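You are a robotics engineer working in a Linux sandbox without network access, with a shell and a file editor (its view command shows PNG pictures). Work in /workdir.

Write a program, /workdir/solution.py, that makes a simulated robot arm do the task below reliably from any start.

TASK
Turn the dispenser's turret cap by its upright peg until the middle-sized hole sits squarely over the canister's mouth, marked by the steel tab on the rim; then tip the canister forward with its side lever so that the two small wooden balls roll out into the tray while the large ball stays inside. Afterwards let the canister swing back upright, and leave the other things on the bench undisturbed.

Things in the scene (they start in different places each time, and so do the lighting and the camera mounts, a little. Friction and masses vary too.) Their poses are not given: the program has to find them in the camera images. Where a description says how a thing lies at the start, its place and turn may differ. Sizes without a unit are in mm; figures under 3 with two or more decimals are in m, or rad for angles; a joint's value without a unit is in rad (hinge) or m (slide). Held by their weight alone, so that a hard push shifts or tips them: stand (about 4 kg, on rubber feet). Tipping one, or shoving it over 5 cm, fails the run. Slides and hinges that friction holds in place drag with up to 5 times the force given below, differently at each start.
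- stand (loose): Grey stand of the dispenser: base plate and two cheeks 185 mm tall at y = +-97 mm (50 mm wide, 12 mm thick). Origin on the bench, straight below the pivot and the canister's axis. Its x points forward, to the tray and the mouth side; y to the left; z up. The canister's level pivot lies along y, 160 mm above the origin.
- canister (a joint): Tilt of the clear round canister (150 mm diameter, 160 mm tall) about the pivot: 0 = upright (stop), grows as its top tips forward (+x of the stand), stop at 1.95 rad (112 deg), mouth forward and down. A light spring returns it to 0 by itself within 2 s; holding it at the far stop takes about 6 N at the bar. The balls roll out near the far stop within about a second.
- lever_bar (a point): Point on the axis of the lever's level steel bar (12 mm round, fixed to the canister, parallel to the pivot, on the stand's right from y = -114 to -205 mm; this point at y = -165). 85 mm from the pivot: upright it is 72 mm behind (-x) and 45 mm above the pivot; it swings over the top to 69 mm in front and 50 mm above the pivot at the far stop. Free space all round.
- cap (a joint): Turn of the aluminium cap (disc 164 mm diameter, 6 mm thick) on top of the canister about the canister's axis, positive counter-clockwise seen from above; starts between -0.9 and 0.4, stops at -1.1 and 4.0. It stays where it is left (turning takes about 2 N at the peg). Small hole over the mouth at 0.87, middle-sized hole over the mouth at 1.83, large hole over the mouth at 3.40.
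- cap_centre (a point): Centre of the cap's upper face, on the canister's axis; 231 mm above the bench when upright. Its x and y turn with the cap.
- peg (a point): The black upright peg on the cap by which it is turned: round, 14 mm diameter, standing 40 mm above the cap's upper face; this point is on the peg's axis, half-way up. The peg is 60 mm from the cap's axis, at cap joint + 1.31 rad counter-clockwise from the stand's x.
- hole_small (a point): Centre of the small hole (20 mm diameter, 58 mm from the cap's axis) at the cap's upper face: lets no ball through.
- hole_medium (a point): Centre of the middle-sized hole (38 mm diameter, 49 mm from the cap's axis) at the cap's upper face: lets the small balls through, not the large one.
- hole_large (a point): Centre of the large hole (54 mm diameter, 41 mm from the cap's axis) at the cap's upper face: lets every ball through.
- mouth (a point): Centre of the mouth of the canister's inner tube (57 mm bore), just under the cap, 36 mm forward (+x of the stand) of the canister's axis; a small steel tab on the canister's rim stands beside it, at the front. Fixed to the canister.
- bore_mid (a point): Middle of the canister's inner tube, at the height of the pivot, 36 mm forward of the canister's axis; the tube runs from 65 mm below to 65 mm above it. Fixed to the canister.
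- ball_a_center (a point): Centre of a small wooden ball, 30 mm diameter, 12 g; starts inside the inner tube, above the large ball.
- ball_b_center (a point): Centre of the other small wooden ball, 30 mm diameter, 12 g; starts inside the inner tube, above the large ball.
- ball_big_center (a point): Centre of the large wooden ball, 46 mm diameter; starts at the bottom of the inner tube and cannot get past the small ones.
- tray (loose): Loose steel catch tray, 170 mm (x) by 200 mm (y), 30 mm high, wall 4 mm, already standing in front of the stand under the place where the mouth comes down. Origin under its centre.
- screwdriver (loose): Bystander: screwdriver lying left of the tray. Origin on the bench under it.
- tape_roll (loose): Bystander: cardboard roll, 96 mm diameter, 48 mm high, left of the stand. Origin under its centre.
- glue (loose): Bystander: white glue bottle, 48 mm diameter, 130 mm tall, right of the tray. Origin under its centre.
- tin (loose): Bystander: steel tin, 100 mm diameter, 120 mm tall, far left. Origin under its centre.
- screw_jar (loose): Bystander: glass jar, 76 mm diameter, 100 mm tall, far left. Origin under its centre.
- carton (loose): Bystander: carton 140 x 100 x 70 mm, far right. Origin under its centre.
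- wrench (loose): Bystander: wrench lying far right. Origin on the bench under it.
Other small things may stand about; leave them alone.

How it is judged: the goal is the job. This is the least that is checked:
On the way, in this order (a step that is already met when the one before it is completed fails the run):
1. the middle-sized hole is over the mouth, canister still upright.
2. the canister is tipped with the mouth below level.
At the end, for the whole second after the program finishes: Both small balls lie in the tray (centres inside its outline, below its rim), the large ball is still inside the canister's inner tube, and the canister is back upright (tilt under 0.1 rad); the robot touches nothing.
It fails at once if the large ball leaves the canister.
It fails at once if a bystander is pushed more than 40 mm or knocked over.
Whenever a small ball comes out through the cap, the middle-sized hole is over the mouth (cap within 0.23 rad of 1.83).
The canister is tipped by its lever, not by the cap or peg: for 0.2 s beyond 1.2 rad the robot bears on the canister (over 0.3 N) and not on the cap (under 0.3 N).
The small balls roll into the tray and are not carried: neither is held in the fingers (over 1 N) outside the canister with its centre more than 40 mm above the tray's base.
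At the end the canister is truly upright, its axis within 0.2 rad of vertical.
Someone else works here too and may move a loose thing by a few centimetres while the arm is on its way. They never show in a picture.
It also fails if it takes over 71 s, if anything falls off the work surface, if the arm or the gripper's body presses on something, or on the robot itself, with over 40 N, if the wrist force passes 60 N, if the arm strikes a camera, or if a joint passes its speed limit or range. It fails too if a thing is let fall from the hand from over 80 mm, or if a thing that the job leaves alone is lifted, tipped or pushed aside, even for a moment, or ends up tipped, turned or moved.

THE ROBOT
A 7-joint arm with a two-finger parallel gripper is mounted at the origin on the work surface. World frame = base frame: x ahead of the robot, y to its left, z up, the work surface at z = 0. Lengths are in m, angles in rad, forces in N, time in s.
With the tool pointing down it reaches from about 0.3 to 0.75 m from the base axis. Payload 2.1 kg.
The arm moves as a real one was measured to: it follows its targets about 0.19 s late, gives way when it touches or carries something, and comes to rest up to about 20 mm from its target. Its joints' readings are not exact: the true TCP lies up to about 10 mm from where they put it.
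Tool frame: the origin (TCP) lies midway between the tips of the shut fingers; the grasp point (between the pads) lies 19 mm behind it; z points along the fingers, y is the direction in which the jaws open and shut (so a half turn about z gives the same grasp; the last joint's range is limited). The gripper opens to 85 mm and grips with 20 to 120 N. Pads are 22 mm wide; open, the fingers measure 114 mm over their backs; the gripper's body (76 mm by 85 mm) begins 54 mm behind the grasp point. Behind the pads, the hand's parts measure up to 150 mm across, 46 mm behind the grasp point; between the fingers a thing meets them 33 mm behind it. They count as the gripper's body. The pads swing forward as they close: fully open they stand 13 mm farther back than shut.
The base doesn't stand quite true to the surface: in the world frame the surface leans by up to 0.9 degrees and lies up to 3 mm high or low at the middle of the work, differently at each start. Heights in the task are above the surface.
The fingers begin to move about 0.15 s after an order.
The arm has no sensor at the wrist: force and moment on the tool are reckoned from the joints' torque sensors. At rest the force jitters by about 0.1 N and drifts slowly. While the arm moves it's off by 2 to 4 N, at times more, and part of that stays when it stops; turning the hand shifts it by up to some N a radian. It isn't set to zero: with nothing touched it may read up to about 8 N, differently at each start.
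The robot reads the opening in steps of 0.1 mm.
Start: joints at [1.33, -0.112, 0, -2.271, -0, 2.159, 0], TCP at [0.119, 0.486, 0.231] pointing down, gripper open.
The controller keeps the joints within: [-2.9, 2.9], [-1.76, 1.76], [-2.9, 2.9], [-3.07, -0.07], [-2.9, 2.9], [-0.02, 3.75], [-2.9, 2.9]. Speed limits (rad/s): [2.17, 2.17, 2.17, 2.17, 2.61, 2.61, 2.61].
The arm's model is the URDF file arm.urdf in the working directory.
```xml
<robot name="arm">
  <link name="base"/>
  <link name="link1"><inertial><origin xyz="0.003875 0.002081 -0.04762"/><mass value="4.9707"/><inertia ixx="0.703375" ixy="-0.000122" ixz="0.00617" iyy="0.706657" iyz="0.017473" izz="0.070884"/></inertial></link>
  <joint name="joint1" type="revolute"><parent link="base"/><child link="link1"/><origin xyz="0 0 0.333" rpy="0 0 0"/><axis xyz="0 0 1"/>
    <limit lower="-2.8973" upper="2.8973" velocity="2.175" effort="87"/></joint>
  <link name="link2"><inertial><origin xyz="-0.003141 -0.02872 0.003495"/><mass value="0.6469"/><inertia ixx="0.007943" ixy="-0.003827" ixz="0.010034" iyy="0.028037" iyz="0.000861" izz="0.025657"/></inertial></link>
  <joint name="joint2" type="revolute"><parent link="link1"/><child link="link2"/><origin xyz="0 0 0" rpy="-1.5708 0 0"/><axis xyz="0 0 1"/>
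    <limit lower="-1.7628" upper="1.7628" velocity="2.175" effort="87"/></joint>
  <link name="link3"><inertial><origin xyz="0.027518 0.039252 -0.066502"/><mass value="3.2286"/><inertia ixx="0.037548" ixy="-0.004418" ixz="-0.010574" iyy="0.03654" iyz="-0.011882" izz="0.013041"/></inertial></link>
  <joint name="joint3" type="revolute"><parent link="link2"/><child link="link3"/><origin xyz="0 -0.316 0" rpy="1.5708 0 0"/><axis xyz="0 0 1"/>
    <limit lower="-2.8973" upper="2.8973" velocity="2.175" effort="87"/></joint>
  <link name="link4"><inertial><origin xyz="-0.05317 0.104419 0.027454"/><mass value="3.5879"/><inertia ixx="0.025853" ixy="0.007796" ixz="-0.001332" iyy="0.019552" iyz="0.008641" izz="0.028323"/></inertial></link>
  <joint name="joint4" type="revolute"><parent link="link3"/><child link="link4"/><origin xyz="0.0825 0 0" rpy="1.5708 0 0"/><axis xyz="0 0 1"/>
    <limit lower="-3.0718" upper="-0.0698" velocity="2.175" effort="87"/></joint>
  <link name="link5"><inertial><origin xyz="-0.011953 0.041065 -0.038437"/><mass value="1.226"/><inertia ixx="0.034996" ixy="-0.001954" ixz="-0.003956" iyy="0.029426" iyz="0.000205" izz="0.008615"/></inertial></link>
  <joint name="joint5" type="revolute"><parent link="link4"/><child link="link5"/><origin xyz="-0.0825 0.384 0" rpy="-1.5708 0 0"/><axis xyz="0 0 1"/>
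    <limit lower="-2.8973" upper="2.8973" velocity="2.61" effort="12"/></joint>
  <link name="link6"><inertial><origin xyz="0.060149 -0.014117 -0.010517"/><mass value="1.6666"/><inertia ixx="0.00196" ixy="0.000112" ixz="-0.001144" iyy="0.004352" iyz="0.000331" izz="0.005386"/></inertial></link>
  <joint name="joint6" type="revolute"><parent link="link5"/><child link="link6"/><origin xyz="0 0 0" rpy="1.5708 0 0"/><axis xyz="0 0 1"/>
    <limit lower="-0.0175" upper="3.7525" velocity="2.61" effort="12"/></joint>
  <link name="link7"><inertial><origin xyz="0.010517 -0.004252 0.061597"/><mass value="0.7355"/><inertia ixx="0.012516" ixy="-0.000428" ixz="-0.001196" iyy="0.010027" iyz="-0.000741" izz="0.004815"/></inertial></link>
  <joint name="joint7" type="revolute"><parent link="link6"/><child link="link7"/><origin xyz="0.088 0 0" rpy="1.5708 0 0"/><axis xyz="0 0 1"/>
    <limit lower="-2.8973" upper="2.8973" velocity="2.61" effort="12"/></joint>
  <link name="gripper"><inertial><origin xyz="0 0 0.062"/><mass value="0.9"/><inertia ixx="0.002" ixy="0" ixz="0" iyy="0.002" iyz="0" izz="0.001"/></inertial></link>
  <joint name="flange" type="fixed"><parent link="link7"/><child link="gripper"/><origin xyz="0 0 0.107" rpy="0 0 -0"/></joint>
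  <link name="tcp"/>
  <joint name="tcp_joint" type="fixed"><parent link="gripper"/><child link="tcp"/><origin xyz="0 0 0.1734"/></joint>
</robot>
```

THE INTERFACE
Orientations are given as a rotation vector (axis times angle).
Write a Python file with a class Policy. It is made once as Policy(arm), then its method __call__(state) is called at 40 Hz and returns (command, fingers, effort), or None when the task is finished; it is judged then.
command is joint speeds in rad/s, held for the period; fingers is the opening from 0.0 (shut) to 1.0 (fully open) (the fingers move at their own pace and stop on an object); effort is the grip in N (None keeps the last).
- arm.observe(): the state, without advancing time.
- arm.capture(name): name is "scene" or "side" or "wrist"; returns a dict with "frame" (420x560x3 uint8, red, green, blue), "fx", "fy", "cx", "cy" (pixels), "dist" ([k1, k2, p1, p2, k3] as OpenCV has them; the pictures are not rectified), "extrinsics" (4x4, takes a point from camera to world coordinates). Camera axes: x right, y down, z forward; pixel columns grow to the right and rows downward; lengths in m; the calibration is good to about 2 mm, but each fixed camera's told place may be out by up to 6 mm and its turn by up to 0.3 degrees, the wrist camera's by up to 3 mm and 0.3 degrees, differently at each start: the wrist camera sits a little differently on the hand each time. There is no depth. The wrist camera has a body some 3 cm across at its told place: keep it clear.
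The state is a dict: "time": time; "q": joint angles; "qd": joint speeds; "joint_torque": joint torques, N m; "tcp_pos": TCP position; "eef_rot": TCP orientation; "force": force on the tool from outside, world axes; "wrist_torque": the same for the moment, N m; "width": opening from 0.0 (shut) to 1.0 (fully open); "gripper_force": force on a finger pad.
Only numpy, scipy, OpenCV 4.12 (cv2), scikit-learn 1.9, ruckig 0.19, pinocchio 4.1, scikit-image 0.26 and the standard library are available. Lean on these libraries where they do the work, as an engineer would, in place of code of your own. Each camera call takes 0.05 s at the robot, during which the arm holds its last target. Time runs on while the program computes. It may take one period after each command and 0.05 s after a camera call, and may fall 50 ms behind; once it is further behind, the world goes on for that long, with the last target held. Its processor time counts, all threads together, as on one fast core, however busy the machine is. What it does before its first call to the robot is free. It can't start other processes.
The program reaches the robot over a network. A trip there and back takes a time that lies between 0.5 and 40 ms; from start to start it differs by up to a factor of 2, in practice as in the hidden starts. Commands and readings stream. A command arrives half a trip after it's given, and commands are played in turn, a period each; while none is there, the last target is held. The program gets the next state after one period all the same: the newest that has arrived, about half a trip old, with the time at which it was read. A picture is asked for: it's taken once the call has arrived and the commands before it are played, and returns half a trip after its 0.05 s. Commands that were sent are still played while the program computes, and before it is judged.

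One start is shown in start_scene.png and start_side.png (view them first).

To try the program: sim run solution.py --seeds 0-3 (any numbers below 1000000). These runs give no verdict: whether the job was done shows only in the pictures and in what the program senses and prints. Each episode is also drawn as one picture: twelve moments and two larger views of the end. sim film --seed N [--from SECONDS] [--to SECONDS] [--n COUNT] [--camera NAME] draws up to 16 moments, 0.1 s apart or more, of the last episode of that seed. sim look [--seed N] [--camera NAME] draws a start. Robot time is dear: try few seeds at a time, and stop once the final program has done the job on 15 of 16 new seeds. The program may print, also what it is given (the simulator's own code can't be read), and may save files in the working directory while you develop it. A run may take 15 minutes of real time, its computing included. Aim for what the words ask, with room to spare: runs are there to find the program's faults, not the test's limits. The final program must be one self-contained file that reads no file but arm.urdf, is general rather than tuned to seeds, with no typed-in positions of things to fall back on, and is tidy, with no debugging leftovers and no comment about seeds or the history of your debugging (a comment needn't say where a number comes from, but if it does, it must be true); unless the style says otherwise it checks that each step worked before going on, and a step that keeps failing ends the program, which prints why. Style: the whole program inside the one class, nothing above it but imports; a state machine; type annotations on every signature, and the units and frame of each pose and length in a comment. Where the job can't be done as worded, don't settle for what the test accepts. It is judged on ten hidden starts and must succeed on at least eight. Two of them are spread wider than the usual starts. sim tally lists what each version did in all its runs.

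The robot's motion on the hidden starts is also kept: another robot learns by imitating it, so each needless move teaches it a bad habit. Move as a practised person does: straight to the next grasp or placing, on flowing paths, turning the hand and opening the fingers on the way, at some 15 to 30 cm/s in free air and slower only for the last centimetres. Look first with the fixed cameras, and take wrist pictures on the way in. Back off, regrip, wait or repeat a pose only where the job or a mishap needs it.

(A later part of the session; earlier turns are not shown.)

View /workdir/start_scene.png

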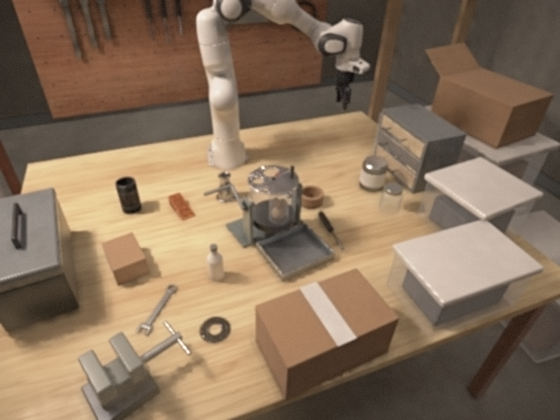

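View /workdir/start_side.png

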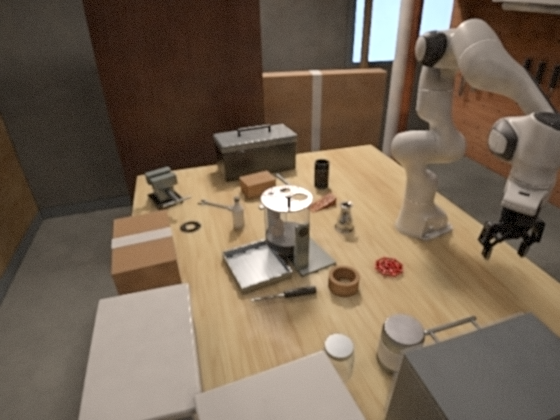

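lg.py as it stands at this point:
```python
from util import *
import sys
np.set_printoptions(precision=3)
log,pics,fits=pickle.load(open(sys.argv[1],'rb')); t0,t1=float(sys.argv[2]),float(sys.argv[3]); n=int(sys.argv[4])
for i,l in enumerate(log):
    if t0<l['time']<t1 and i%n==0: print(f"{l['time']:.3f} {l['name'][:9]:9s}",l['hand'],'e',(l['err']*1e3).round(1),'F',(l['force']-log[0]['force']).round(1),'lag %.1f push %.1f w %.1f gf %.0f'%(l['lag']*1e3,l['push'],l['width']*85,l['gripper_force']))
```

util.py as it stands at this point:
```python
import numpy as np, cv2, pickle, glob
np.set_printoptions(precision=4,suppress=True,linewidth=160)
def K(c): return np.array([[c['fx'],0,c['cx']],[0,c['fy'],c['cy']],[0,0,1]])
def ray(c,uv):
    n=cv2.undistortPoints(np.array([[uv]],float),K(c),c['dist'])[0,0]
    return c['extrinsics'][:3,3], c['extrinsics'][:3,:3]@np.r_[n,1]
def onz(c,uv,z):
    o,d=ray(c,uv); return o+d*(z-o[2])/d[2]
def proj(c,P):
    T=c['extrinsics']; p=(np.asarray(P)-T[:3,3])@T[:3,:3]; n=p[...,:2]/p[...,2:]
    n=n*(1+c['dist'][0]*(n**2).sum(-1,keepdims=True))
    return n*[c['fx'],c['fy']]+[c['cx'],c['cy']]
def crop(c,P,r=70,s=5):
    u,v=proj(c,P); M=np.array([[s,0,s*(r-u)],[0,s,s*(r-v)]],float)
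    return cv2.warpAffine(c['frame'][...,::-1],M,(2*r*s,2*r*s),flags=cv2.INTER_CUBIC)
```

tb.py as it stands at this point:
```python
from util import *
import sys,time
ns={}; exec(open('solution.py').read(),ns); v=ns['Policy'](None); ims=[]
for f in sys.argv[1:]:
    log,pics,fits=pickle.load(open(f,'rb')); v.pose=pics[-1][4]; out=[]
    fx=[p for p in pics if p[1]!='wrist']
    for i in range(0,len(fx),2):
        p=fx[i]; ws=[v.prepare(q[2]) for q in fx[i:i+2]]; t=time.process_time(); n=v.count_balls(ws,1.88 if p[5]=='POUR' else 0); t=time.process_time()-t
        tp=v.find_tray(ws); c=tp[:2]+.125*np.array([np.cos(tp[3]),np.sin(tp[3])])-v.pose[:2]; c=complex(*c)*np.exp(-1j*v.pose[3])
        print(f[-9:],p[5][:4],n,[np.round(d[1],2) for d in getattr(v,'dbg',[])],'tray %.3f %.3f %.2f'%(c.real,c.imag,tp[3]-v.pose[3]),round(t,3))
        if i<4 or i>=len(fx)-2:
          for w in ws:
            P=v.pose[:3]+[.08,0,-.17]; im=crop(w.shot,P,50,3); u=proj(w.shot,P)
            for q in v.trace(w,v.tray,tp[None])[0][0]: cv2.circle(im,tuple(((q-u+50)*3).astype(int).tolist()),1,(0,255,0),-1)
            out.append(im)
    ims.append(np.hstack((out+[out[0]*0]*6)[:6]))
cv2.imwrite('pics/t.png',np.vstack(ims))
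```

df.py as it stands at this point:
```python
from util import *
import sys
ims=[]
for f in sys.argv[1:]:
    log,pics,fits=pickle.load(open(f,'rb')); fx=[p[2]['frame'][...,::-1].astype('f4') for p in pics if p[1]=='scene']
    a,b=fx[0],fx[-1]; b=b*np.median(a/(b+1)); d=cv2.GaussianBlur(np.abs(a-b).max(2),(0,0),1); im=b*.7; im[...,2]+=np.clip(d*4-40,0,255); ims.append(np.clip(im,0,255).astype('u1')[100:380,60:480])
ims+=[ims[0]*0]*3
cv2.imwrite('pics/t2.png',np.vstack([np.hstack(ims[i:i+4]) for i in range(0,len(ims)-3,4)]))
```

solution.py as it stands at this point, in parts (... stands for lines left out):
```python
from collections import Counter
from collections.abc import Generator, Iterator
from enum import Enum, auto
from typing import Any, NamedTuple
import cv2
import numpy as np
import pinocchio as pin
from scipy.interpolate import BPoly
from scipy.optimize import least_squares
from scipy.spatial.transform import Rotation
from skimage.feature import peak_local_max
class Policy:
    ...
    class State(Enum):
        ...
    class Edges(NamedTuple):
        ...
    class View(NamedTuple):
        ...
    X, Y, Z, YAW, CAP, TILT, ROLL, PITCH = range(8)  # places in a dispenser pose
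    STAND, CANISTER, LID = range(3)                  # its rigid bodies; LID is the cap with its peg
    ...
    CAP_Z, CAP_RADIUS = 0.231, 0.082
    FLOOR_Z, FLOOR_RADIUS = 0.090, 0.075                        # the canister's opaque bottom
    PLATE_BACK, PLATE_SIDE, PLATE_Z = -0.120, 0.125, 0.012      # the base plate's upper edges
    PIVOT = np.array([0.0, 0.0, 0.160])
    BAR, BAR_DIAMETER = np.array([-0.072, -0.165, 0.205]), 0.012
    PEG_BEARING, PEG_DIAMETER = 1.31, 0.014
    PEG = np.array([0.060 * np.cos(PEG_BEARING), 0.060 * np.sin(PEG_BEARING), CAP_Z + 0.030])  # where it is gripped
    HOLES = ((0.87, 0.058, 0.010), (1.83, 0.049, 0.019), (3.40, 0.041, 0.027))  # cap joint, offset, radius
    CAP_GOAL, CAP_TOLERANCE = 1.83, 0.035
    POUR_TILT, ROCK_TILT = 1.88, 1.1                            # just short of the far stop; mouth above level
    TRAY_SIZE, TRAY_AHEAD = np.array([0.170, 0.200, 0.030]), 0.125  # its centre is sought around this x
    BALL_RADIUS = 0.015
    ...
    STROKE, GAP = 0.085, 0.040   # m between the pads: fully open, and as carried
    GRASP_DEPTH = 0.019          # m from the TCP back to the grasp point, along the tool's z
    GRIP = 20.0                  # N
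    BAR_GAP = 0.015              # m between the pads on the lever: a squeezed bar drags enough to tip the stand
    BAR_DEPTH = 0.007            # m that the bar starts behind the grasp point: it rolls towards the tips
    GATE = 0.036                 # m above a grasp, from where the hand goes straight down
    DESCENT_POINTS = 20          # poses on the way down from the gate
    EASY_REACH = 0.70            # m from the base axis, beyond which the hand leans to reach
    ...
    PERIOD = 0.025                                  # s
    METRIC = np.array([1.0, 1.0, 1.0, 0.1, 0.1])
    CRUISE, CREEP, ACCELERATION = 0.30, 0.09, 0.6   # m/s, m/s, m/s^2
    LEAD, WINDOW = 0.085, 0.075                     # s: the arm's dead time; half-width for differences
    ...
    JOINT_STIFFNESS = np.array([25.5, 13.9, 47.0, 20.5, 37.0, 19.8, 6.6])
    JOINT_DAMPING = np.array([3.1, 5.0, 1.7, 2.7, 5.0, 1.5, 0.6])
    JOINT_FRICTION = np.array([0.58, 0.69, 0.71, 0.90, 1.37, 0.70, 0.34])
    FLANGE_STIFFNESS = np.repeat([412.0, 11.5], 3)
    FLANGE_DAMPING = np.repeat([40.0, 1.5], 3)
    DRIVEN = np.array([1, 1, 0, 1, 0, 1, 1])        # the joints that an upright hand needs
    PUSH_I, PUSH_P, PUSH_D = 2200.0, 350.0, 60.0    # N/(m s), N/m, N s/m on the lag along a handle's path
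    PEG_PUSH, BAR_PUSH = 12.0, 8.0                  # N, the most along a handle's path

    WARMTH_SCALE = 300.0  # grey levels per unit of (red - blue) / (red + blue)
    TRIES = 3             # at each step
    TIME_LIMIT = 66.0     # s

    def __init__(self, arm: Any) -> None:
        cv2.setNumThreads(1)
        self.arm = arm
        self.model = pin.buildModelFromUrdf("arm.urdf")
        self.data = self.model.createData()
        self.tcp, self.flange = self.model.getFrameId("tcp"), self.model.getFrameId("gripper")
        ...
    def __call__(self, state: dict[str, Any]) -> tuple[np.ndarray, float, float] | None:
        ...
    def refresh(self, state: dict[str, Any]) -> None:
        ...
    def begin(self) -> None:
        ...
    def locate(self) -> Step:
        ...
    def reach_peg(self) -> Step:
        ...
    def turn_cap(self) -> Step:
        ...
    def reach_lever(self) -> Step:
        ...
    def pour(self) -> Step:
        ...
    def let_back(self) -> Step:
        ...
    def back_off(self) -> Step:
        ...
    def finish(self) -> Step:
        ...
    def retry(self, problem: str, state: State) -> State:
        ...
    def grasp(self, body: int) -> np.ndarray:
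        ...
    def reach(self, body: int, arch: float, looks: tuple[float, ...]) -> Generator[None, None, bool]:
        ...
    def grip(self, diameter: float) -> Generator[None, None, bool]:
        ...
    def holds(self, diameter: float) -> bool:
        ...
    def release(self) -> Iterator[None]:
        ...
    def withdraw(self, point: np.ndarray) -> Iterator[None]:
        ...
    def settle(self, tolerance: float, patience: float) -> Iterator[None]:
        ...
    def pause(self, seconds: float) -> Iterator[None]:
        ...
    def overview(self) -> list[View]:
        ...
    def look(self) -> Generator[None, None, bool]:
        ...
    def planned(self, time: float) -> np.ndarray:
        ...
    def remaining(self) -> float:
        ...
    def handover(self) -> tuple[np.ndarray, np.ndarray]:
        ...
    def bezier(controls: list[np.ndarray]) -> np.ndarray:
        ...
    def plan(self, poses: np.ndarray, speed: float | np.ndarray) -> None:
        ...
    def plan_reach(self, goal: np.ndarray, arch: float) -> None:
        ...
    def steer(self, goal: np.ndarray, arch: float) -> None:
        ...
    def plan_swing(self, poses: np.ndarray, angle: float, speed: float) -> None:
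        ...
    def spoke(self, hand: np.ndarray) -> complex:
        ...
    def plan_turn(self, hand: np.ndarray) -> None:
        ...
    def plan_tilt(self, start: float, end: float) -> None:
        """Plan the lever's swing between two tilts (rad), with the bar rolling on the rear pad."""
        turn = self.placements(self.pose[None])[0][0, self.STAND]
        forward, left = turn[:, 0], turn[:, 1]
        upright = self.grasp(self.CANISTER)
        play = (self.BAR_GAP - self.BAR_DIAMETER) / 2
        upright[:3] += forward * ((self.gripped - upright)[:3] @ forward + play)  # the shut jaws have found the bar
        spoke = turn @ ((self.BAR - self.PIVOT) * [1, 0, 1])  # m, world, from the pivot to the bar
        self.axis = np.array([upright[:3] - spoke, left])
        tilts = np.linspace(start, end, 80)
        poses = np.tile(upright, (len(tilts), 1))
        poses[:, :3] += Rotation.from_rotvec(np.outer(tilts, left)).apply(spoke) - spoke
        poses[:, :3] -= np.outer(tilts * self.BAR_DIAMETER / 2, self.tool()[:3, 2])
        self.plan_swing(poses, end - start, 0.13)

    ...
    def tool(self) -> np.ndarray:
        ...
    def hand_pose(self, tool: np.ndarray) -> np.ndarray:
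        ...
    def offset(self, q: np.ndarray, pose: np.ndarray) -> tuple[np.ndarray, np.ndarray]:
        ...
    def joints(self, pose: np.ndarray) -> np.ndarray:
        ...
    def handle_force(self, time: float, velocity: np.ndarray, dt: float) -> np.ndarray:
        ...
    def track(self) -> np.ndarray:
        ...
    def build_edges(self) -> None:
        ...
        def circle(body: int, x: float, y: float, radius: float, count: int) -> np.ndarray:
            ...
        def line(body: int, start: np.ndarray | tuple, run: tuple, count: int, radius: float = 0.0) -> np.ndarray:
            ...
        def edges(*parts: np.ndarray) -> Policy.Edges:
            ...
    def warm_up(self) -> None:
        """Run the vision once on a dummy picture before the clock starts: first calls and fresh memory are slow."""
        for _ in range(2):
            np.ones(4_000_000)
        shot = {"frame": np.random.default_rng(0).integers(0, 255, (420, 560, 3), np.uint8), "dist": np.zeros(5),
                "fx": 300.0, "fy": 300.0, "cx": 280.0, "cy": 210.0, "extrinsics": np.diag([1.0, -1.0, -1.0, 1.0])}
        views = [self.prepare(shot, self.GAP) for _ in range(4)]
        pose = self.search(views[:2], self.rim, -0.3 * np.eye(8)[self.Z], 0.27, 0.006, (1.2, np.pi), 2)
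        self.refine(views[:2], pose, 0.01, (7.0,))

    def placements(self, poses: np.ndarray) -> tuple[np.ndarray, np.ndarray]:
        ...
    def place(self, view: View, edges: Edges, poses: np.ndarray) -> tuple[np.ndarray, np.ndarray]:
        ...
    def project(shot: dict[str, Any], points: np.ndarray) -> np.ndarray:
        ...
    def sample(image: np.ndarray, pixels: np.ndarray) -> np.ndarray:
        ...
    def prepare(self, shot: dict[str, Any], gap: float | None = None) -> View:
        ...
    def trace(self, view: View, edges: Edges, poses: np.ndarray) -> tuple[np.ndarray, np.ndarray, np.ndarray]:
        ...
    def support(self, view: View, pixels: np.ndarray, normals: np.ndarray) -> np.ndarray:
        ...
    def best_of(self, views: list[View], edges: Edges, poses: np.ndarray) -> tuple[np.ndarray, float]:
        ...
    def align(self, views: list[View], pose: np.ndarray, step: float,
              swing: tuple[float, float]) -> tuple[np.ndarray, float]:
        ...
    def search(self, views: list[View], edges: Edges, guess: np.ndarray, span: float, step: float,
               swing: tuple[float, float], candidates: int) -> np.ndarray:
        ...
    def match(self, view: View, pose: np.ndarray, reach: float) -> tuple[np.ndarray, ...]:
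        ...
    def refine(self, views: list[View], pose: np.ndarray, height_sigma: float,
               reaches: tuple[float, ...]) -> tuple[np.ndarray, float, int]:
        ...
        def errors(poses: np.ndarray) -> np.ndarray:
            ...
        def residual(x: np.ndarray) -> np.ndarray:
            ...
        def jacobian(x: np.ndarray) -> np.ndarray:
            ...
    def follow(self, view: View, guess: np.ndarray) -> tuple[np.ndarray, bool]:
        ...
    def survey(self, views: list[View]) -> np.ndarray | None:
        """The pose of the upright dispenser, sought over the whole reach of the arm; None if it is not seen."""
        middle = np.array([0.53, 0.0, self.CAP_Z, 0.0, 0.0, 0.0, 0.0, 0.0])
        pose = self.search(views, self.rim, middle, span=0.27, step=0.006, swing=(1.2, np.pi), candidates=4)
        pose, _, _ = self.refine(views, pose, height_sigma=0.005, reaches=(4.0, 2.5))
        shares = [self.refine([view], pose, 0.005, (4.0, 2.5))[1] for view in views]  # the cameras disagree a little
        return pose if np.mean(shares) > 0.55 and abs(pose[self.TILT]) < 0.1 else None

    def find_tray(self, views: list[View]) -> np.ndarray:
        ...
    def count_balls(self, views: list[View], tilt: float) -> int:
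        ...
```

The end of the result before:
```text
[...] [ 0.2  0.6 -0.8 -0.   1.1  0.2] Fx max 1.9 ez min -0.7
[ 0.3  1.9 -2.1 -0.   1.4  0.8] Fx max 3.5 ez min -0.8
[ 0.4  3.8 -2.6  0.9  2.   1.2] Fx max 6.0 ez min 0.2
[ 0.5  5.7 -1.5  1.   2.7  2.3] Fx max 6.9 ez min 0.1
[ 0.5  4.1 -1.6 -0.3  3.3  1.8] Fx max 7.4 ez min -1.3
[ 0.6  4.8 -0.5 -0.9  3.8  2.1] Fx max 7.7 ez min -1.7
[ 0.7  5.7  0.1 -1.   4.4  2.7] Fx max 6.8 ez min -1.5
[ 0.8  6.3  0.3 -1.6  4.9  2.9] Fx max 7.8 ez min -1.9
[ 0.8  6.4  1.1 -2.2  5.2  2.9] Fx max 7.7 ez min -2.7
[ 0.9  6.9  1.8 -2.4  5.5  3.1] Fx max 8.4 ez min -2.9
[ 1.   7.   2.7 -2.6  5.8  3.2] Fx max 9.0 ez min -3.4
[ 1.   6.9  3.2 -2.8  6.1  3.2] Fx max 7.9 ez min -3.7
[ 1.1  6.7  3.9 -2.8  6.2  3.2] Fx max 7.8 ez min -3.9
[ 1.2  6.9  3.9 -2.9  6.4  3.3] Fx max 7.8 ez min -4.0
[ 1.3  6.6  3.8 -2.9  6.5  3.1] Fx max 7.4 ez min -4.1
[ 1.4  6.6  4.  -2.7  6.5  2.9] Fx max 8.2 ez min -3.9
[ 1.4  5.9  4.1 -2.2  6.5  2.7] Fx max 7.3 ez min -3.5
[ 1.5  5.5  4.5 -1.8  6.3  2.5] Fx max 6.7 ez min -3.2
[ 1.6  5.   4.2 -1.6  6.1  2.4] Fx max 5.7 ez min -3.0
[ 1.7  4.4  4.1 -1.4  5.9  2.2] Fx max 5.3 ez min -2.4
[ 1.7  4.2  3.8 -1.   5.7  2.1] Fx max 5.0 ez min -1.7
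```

```bash
cd /workdir; python - <<'E'
s=open('solution.py').read()
a="        self.plan_swing(poses, end - start, 0.13)\n"
assert a in s
s=s.replace(a,"        self.plan_swing(poses, end - start, 0.10 if end > start else 0.14)  # going forward, haste loads the stand\n")
open('solution.py','w').write(s)
E
cat solution.py tail.py > dev2.py; cat >> dev2.py <<'E'
_Q=Policy
class Policy(_Q):
    n=0; m=0
    def survey(s,v):
        p=super().survey(v); s.m+=1
        if s.m==1: p=p+np.array([*(0.035*np.array([np.cos(p[4]*40),np.sin(p[4]*40)])),0,.12,0,0,0,0]); print('stale',p)
        return p
    def follow(s,v,g):
        s.n+=1
        return (g,True) if s.n==1 else super().follow(v,g)
E
mv data/r_* data/old/; sim run dev2.py --seeds 250-251; f=$(ls data/r_* | tail -1); python lg.py $f 2.2 4.6 4
```

```text
seed 250: ran (14.73 s, 0.45 s of it while the program computed)
  peaks (forces smoothed over 0.04 s; joint_speed as a share of its limit): {'wrist_N': 8.93, 'joint_speed': 0.65}
  printed:
       0.00 fit [ 0.507  0.108  0.224  0.225 -0.069  0.     0.009 -0.008] 0.77 249 [0.22 0.  ]
       0.00 fit [ 0.508  0.106  0.228  0.254 -0.085  0.002  0.01   0.003] 0.87 141 [0.23 0.  ]
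       0.00 fit [ 0.509  0.112  0.225  0.233 -0.084 -0.     0.002 -0.006] 0.83 135 [0.25 0.  ]
    stale [ 0.474  0.096  0.224  0.345 -0.069  0.     0.009 -0.008]
    0.24 REACH_PEG err [0. 0. 0.] push 0.0
       2.34 fit [ 0.518  0.102  0.235  0.231 -0.041 -0.002  0.003 -0.012] 0.93 127 [0.08 0.  ]
    3.74 TURN_CAP err [-0.061 -0.764  0.25 ] push 0.0
       3.77 fit [ 0.517  0.102  0.235  0.237 -0.048 -0.003  0.002 -0.015] 0.98 97 [0.03 0.  ]
       4.97 fit [ 0.516  0.101  0.236  0.236  1.159 -0.001  0.008 -0.01 ] 0.91 102 [0.04 0.  ]
       5.75 fit [ 0.517  0.101  0.235  0.229  1.831  0.002  0.001 -0.011] 0.98 101 [0.04 0.  ]
    6.00 REACH_LEVER err [-0.561 -0.901 -0.005] push 0.0
       6.35 fit [ 0.516  0.101  0.236  0.232  1.826 -0.     0.    -0.015] 0.98 121 [0.06 0.  ]
    7.90 POUR err [ 0.569  0.789 -0.195] push 0.0
    10.25 LET_BACK err [ 0.643  0.457 -1.092] push 5.9
    12.18 FINISH err [ 1.407 -2.689  2.857] push 0.0
       12.97 fit [ 0.507  0.109  0.225  0.215  1.897  0.     0.006 -0.012] 0.79 255 [0.2  0.14]
       12.97 fit [0.511 0.106 0.229 0.239 1.847 0.001 0.011 0.002] 0.83 134 [0.21 0.14]
       12.97 fit [ 0.509  0.113  0.227  0.214  1.895 -0.     0.005 -0.013] 0.83 136 [0.22 0.14]
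    Done: both small balls are in the tray and the canister is upright.
    data/r_1799217830.530.pkl
seed 251: ran (14.22 s, 0.16 s of it while the program computed)
  peaks (forces smoothed over 0.04 s; joint_speed as a share of its limit): {'wrist_N': 6.91, 'joint_speed': 0.65}
  printed:
       0.00 fit [ 0.545  0.226  0.224  0.478  0.033  0.003  0.002 -0.008] 0.79 257 [0.24 0.  ]
       0.00 fit [ 0.552  0.222  0.228  0.472  0.04   0.001  0.001 -0.005] 0.7 114 [0.25 0.  ]
       0.00 fit [ 0.545  0.228  0.226  0.477  0.033  0.001  0.002 -0.006] 0.88 141 [0.26 0.  ]
    stale [ 0.553  0.26   0.224  0.598  0.033  0.003  0.002 -0.008]
    0.15 REACH_PEG err [0. 0. 0.] push 0.0
       2.12 fit [ 0.553  0.227  0.237  0.508 -0.022  0.    -0.005 -0.03 ] 0.96 133 [0.07 0.  ]
    3.42 TURN_CAP err [0.357 0.486 0.481] push 0.0
       3.45 fit [ 0.552  0.228  0.237  0.511 -0.022 -0.003 -0.005 -0.028] 0.97 95 [0.04 0.  ]
       4.66 fit [ 0.554  0.226  0.236  0.513  1.212 -0.001 -0.008 -0.026] 0.98 109 [0.05 0.  ]
       5.43 fit [ 0.555  0.225  0.236  0.513  1.821  0.001 -0.01  -0.029] 0.99 101 [0.06 0.  ]
    5.68 REACH_LEVER err [-0.848 -0.71   0.263] push 0.0
       6.06 fit [ 0.554  0.225  0.236  0.506  1.827  0.003 -0.004 -0.03 ] 0.94 117 [0.08 0.  ]
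    7.58 POUR err [ 0.239  0.734 -0.437] push 0.0
    9.93 LET_BACK err [ 0.003 -0.599 -0.86 ] push 4.5
    11.86 FINISH err [ 1.683 -1.903  4.524] push 0.0
       12.66 fit [ 0.544  0.227  0.225  0.484  1.85   0.002 -0.001 -0.013] 0.84 272 [0.21 0.  ]
       12.66 fit [ 0.55   0.223  0.231  0.503  1.835  0.001 -0.006 -0.018] 0.79 129 [0.23 0.  ]
       12.66 fit [ 0.544  0.226  0.224  0.472  1.848 -0.     0.002 -0.006] 0.87 140 [0.24 0.  ]
    Done: both small balls are in the tray and the canister is upright.
    data/r_1799217832.537.pkl
seed 250 drawn, picture: /workdir/pics/film_36_250.png
seed 251 drawn, picture: /workdir/pics/film_36_251.png
2 run
2.250 REACH_PEG [0.53  0.319 0.322 0.377 0.001] e [-2.8 -0.6 -3. ] F [-0.5 -2.  -0.4] lag 0.0 push 0.0 w 40.0 gf 0
2.350 REACH_PEG [0.535 0.315 0.306 0.361 0.001] e [-4.3  0.4 -4.2] F [-2.   0.2 -3.7] lag 0.0 push 0.0 w 40.0 gf 0
2.450 REACH_PEG [0.537 0.308 0.303 0.329 0.001] e [-3.8 -0.8 -0.4] F [-2.4  0.5 -1.1] lag 0.0 push 0.0 w 40.0 gf 0
2.550 REACH_PEG [0.538 0.297 0.305 0.278 0.   ] e [-1.5 -1.2  1.6] F [-1.8 -1.2  0. ] lag 0.0 push 0.0 w 40.0 gf 0
2.650 REACH_PEG [ 0.539  0.289  0.306  0.235 -0.   ] e [-0.5 -0.9  1.1] F [-0.5 -1.4 -1.8] lag 0.0 push 0.0 w 40.0 gf 0
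2.750 REACH_PEG [0.54  0.286 0.302 0.22  0.   ] e [-1.  -0.4 -1.2] F [-1.  -1.  -1.6] lag 0.0 push 0.0 w 40.0 gf 0
2.850 REACH_PEG [0.54  0.286 0.294 0.22  0.001] e [-0.8 -0.1 -2.6] F [-2.5  0.4 -0.4] lag 0.0 push 0.0 w 40.0 gf 0
2.950 REACH_PEG [0.539 0.286 0.286 0.22  0.001] e [-0.4  0.1 -2.9] F [-2.9  0.9  0.5] lag 0.0 push 0.0 w 40.0 gf 0
3.050 REACH_PEG [0.539 0.285 0.276 0.22  0.001] e [-0.   0.3 -2.3] F [-2.2  0.3 -0.4] lag 0.0 push 0.0 w 40.0 gf 0
3.150 REACH_PEG [0.539 0.285 0.268 0.22  0.001] e [ 0.   0.3 -1. ] F [-2.9  1.2 -0.9] lag 0.0 push 0.0 w 40.0 gf 0
3.250 REACH_PEG [0.538 0.285 0.266 0.221 0.   ] e [0.3 0.5 0.3] F [-2.4  0.8 -0.1] lag 0.0 push 0.0 w 37.6 gf 0
3.350 REACH_PEG [0.538 0.285 0.265 0.221 0.   ] e [0.4 0.5 0.5] F [-3.2  0.4  0. ] lag 0.0 push 0.0 w 23.1 gf 0
3.450 TURN_CAP  [0.538 0.286 0.266 0.222 0.001] e [ 0.6 -0.1  0.4] F [-2.6 -1.5 -0.7] lag -0.5 push -0.1 w 12.2 gf 21
3.608 TURN_CAP  [0.538 0.286 0.266 0.222 0.001] e [ 0.6 -0.1  0.4] F [-2.4 -0.5  0.4] lag -0.5 push -0.2 w 12.2 gf 22
3.708 TURN_CAP  [0.538 0.286 0.266 0.233 0.001] e [-0.  -0.2  0.4] F [-1.8 -0.6  0.2] lag 0.1 push -0.2 w 12.2 gf 22
3.808 TURN_CAP  [0.537 0.285 0.266 0.272 0.001] e [-0.9 -0.3  0.4] F [-1.6  1.   1.1] lag 0.9 push -0.1 w 12.2 gf 22
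3.908 TURN_CAP  [0.532 0.284 0.266 0.362 0.   ] e [-1.3 -0.5  0.4] F [-2.6  0.3  1.1] lag 1.4 push 0.2 w 12.2 gf 22
4.008 TURN_CAP  [0.524 0.28  0.265 0.499 0.001] e [-1.7 -0.6  0.5] F [-2.2  1.4 -0.4] lag 1.8 push 0.5 w 12.2 gf 22
4.108 TURN_CAP  [0.517 0.275 0.265 0.65  0.001] e [-1.2 -0.6  0.6] F [-1.   0.6 -1.8] lag 1.3 push 0.9 w 12.2 gf 23
4.208 TURN_CAP  [0.51  0.269 0.265 0.798 0.002] e [-1.1 -0.5  0.7] F [-0.7 -0.4 -0.4] lag 1.1 push 1.1 w 12.2 gf 24
4.308 TURN_CAP  [0.504 0.262 0.265 0.944 0.002] e [-0.8 -0.1  0.7] F [-0.1 -0.4 -1.8] lag 0.6 push 1.3 w 12.2 gf 24
4.408 TURN_CAP  [0.5   0.255 0.265 1.091 0.002] e [-0.9  0.1  0.7] F [-0.4  0.7 -1.1] lag 0.3 push 1.4 w 12.2 gf 24
4.508 TURN_CAP  [0.496 0.246 0.265 1.236 0.002] e [-0.9  0.5  0.7] F [ 1.6  0.9 -0.8] lag -0.1 push 1.4 w 12.2 gf 24
```

```bash
cd /workdir; python - <<'E'
s=open('solution.py').read()
def rep(a,b):
    global s
    assert s.count(a)==1,a
    s=s.replace(a,b)
rep("middle = np.array([0.53, 0.0, self.CAP_Z, 0.0, 0.0, 0.0, 0.0, 0.0])","middle = np.r_[self.SEARCH_CENTRE, self.CAP_Z, np.zeros(5)]")
rep("span=0.27, step=0.006, swing=(1.2, np.pi), candidates=4","self.SEARCH_SPAN, step=0.006, swing=(1.2, np.pi), candidates=5")
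rep("-0.3 * np.eye(8)[self.Z], 0.27,","-0.3 * np.eye(8)[self.Z], self.SEARCH_SPAN,")
rep("sought over the whole reach of the arm","sought all over the bench ahead of the arm")
rep("    WARMTH_SCALE = 300.0  #","    # Vision.\n    SEARCH_CENTRE, SEARCH_SPAN = (0.5, 0.0), 0.36  # m, world: the square in which the dispenser is sought\n    WARMTH_SCALE = 300.0                           #")
rep("(red + blue)\n    TRIES = 3             # at each step\n    TIME_LIMIT = 66.0     # s","(red + blue)\n\n    TRIES = 3          # at each step\n    TIME_LIMIT = 66.0  # s")
rep("""        for _ in range(2):
            np.ones(4_000_000)
""","""        for _ in range(2):
            np.ones(4_000_000)  # a large block, used and freed, makes the allocator keep its memory
""")
open('solution.py','w').write(s)
E
awk 'length>120{print FILENAME": "FNR}' solution.py; grep -n -i "dbg\|seed\|debug" solution.py; python - <<'E'
from util import *
import time,ast
ns={}; exec(open('solution.py').read(),ns); v=ns['Policy'](None); bad=0;n=0
for f in sorted(glob.glob('data/r_*'))+sorted(glob.glob('data/old/r_*')):
    log,pics,fits=pickle.load(open(f,'rb')); ws=[v.prepare(p[2]) for p in pics if p[1]!='wrist'][:2]
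    t=time.process_time(); p=v.survey(ws); t=time.process_time()-t; n+=1; bad+= p is None or np.abs(p-fits[0][1])[:2].max()>.008
print(n,bad,t)
for x in ast.walk(ast.parse(open('solution.py').read())):
    if isinstance(x,ast.Lambda) or isinstance(x,ast.FunctionDef) and (x.returns is None or any(a.annotation is None and a.arg!='self' for a in x.args.args)): print('unannotated',x.lineno)
E
sim run solution.py --seeds 300-307
```

```text
21 0 0.28104532700000107
seed 300: ran (15.41 s, 0.25 s of it while the program computed)
  peaks (forces smoothed over 0.04 s; joint_speed as a share of its limit): {'wrist_N': 9.12, 'joint_speed': 0.64}
  printed:
    Done: both small balls are in the tray and the canister is upright.
seed 301: ran (14.91 s, 0.27 s of it while the program computed)
  peaks (forces smoothed over 0.04 s; joint_speed as a share of its limit): {'wrist_N': 7.31, 'joint_speed': 0.65}
  printed:
    Done: both small balls are in the tray and the canister is upright.
seed 302: ran (14.65 s, 0.22 s of it while the program computed)
  peaks (forces smoothed over 0.04 s; joint_speed as a share of its limit): {'wrist_N': 6.78, 'joint_speed': 0.66}
  printed:
    Done: both small balls are in the tray and the canister is upright.
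seed 303: ran (14.85 s, 0.29 s of it while the program computed)
  peaks (forces smoothed over 0.04 s; joint_speed as a share of its limit): {'wrist_N': 7.12, 'joint_speed': 0.63}
  printed:
    Done: both small balls are in the tray and the canister is upright.
seed 304: ran (15.54 s, 0.23 s of it while the program computed)
  peaks (forces smoothed over 0.04 s; joint_speed as a share of its limit): {'wrist_N': 6.87, 'joint_speed': 0.65}
  printed:
    Done: both small balls are in the tray and the canister is upright.
seed 305: ran (14.89 s, 0.33 s of it while the program computed)
  peaks (forces smoothed over 0.04 s; joint_speed as a share of its limit): {'wrist_N': 6.92, 'joint_speed': 0.65}
  printed:
    Done: both small balls are in the tray and the canister is upright.
seed 306: ran (14.23 s, 0.19 s of it while the program computed)
  peaks (forces smoothed over 0.04 s; joint_speed as a share of its limit): {'wrist_N': 6.86, 'joint_speed': 0.67}
  printed:
    Done: both small balls are in the tray and the canister is upright.
seed 307: ran (13.92 s, 0.26 s of it while the program computed)
  peaks (forces smoothed over 0.04 s; joint_speed as a share of its limit): {'wrist_N': 6.79, 'joint_speed': 0.64}
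  printed:
    Done: both small balls are in the tray and the canister is upright.
seed 300 drawn, picture: /workdir/pics/film_44_300.png
seed 301 drawn, picture: /workdir/pics/film_44_301.png
seed 302 drawn, picture: /workdir/pics/film_44_302.png
seed 303 drawn, picture: /workdir/pics/film_44_303.png
seed 304 drawn, picture: /workdir/pics/film_44_304.png
seed 305 drawn, picture: /workdir/pics/film_44_305.png
seed 306 drawn, picture: /workdir/pics/film_44_306.png
seed 307 drawn, picture: /workdir/pics/film_44_307.png
8 run
```

```bash
cd /workdir; sim run solution.py --seeds 308-315 | grep -v drawn; python - <<'E'
import cv2,glob,numpy as np
ims=[]
for s in range(300,316):
    im=cv2.imread(glob.glob(f'pics/film_*_{s}.png')[0]); a=im[675:]
    b=cv2.resize(a[165:365,760:1010],None,fx=1.8,fy=1.8,interpolation=cv2.INTER_CUBIC); cv2.putText(b,str(s),(5,25),0,.8,(0,255,0),2); ims.append(b)
cv2.imwrite('pics/t.png',np.vstack([np.hstack(ims[i:i+4]) for i in range(0,16,4)]))
ims=[]
for s in range(300,316):
    im=cv2.imread(glob.glob(f'pics/film_*_{s}.png')[0]); ims.append(cv2.resize(np.hstack([im[60:190,30:260],im[510:640,930:1160]]),None,fx=1,fy=1))
cv2.imwrite('pics/t2.png',np.vstack([np.hstack(ims[i:i+4]) for i in range(0,16,4)]))
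E
sim tally
```

View /workdir/pics/t.png

View /workdir/pics/t2.png

```text
seed 308: ran (25.49 s, 0.62 s of it while the program computed)
  peaks (forces smoothed over 0.04 s; joint_speed as a share of its limit): {'wrist_N': 6.9, 'joint_speed': 0.65}
  printed:
    Stopped: the two small balls were not seen in the tray (3 tries).
seed 309: ran (14.64 s, 0.26 s of it while the program computed)
  peaks (forces smoothed over 0.04 s; joint_speed as a share of its limit): {'wrist_N': 6.82, 'joint_speed': 0.66}
  printed:
    Done: both small balls are in the tray and the canister is upright.
seed 310: ran (14.12 s, 0.29 s of it while the program computed)
  peaks (forces smoothed over 0.04 s; joint_speed as a share of its limit): {'wrist_N': 7.26, 'joint_speed': 0.62}
  printed:
    Done: both small balls are in the tray and the canister is upright.
seed 311: ran (14.55 s, 0.24 s of it while the program computed)
  peaks (forces smoothed over 0.04 s; joint_speed as a share of its limit): {'wrist_N': 7.0, 'joint_speed': 0.64}
  printed:
    Done: both small balls are in the tray and the canister is upright.
seed 312: ran (15.08 s, 0.25 s of it while the program computed)
  peaks (forces smoothed over 0.04 s; joint_speed as a share of its limit): {'wrist_N': 7.41, 'joint_speed': 0.63}
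  printed:
    Done: both small balls are in the tray and the canister is upright.
seed 313: ran (14.3 s, 0.27 s of it while the program computed)
  peaks (forces smoothed over 0.04 s; joint_speed as a share of its limit): {'wrist_N': 6.87, 'joint_speed': 0.65}
  printed:
    Done: both small balls are in the tray and the canister is upright.
seed 314: ran (14.47 s, 0.25 s of it while the program computed)
  peaks (forces smoothed over 0.04 s; joint_speed as a share of its limit): {'wrist_N': 6.88, 'joint_speed': 0.65}
  printed:
    Done: both small balls are in the tray and the canister is upright.
seed 315: ran (14.61 s, 0.29 s of it while the program computed)
  peaks (forces smoothed over 0.04 s; joint_speed as a share of its limit): {'wrist_N': 7.83, 'joint_speed': 0.65}
  printed:
    Done: both small balls are in the tray and the canister is upright.
8 run
version 1, probe0.py: 1 runs, on seeds 0; peak wrist force 0 N, highest fall 0 mm, largest shift of a thing to be left alone 0 mm
version 2, probe1.py: 3 runs, on seeds 0-2; peak wrist force 2 N, highest fall 0 mm, largest shift of a thing to be left alone 0 mm
version 3, probe0.py: 11 runs, on seeds 3-13; peak wrist force 0 N, highest fall 0 mm, largest shift of a thing to be left alone 0 mm
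version 4, dev.py: 2 runs, on seeds 0-1; peak wrist force 14 N, highest fall 4 mm, largest shift of a thing to be left alone 0 mm
version 5, dev.py: 1 runs, on seeds 1; peak wrist force 10 N, highest fall 52 mm, largest shift of a thing to be left alone 0 mm
version 6, dev.py: 4 runs, on seeds 2-5; peak wrist force 9 N, highest fall 54 mm, largest shift of a thing to be left alone 0 mm
version 7, dev.py: 4 runs, on seeds 100-103; peak wrist force 8 N, highest fall 62 mm, largest shift of a thing to be left alone 0 mm
version 8, dev.py: 8 runs, on seeds 200-207; peak wrist force 11 N, highest fall 56 mm, largest shift of a thing to be left alone 0 mm
version 9, dev2.py: 2 runs, on seeds 250-251; peak wrist force 9 N, highest fall 73 mm, largest shift of a thing to be left alone 0 mm
version 10, solution.py as it stands: 16 runs, on seeds 300-315; peak wrist force 9 N, highest fall 90 mm, largest shift of a thing to be left alone 0 mm
```

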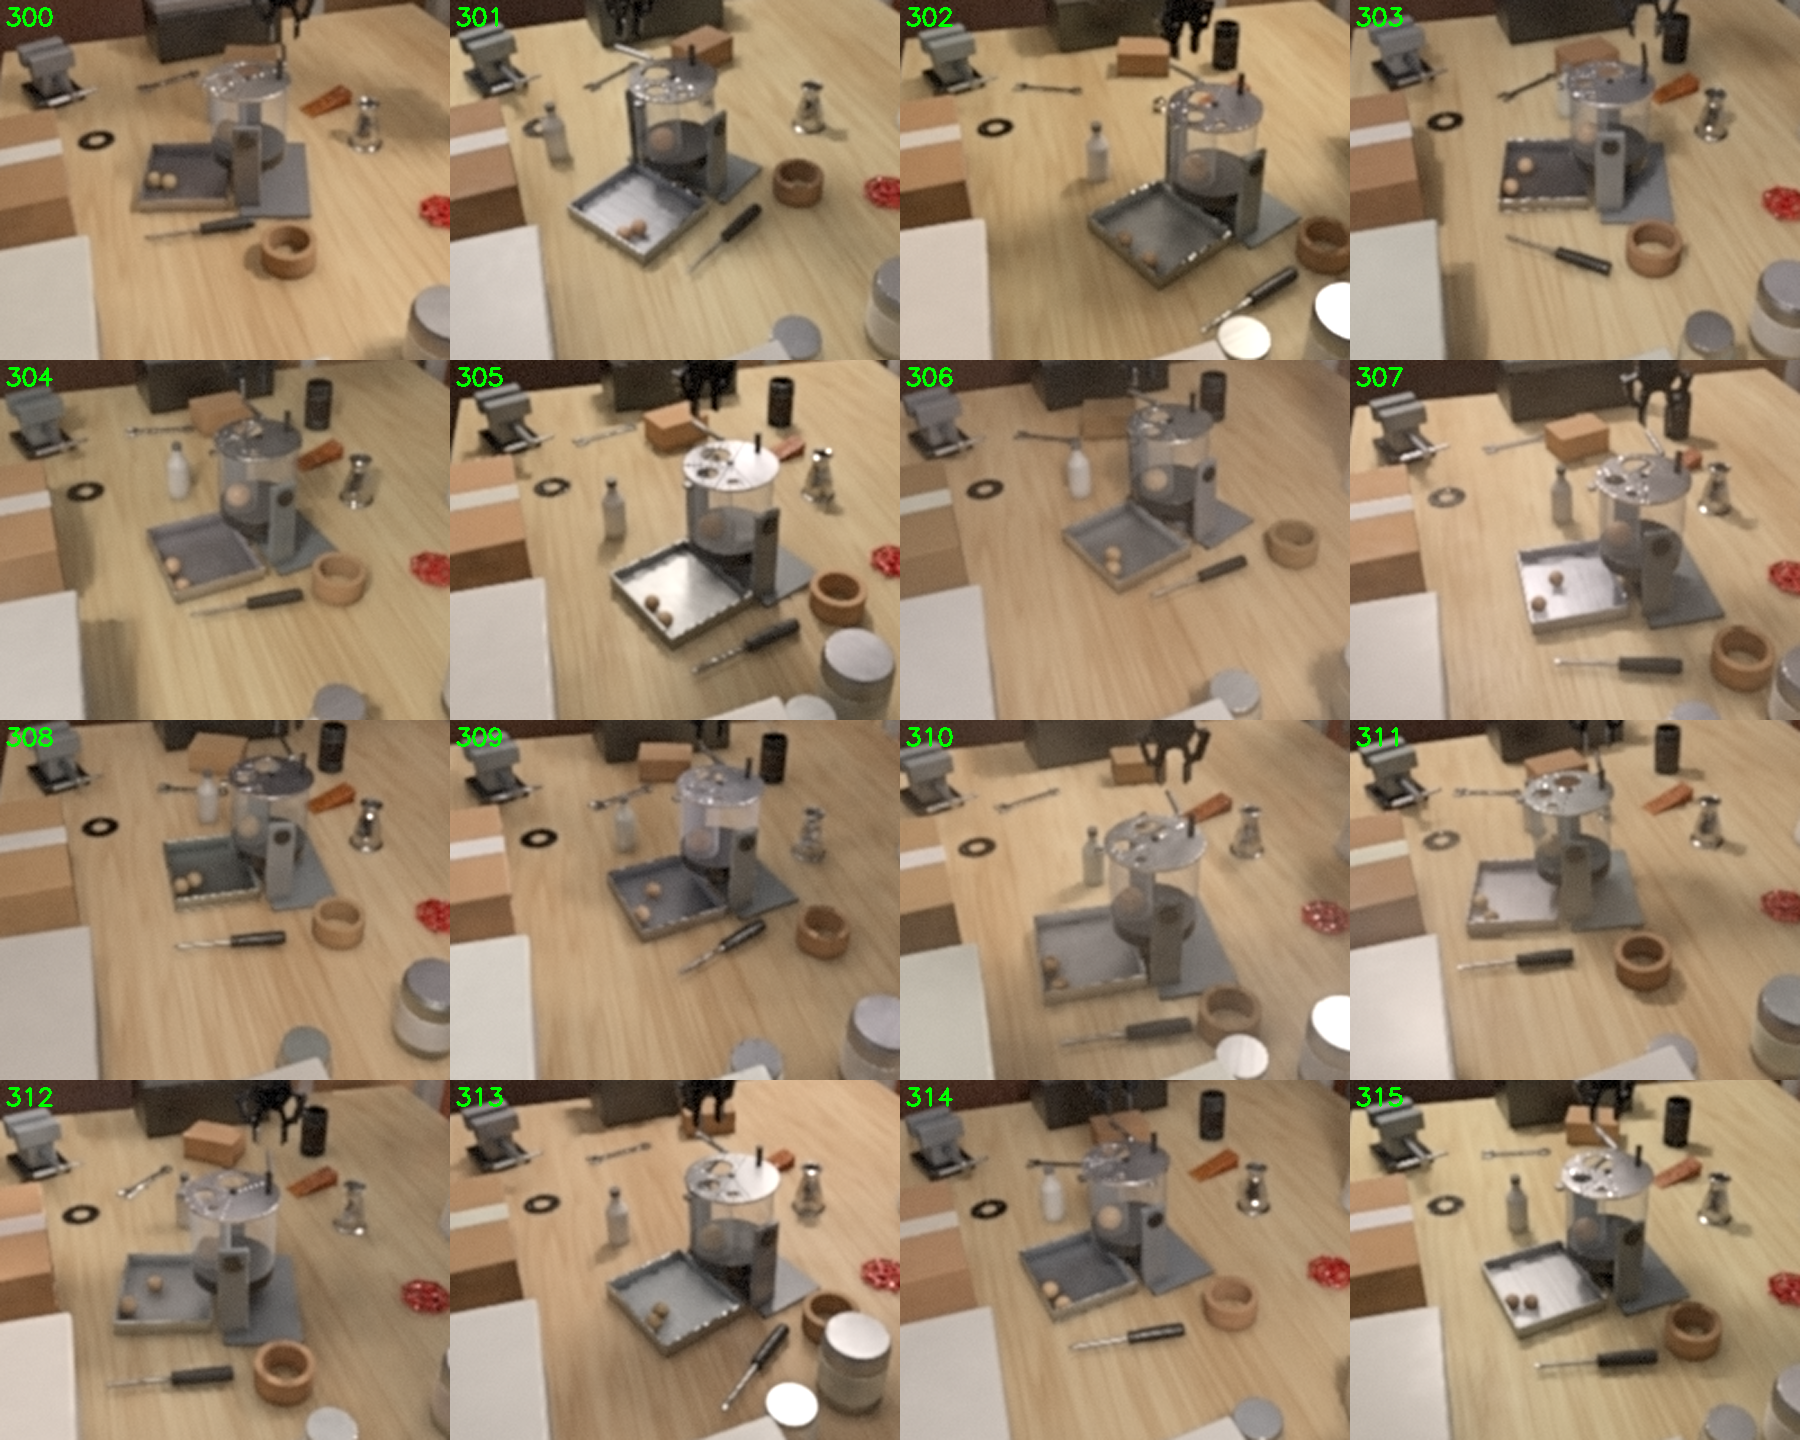

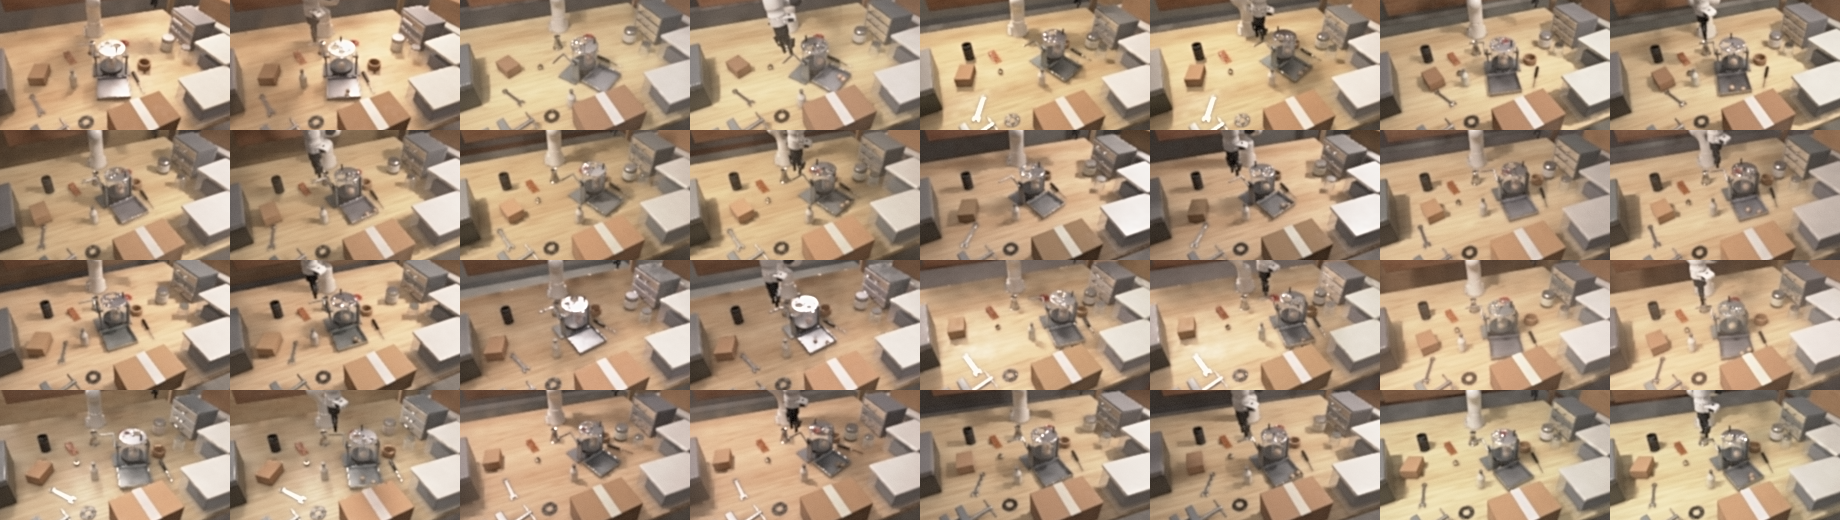

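```bash
cd /workdir; sim film --seed 308 --from 9.6 --to 11.1 --n 16 --camera side; python - <<'E'
import cv2,glob,os
f=max(glob.glob('pics/*.png'),key=os.path.getmtime); im=cv2.imread(f); print(f,im.shape); cv2.imwrite('pics/t.png',im)
E
```

View /workdir/pics/t.png

```text
picture: /workdir/pics/part_0_308.png
pics/part_0_308.png (900, 1200, 3)
```

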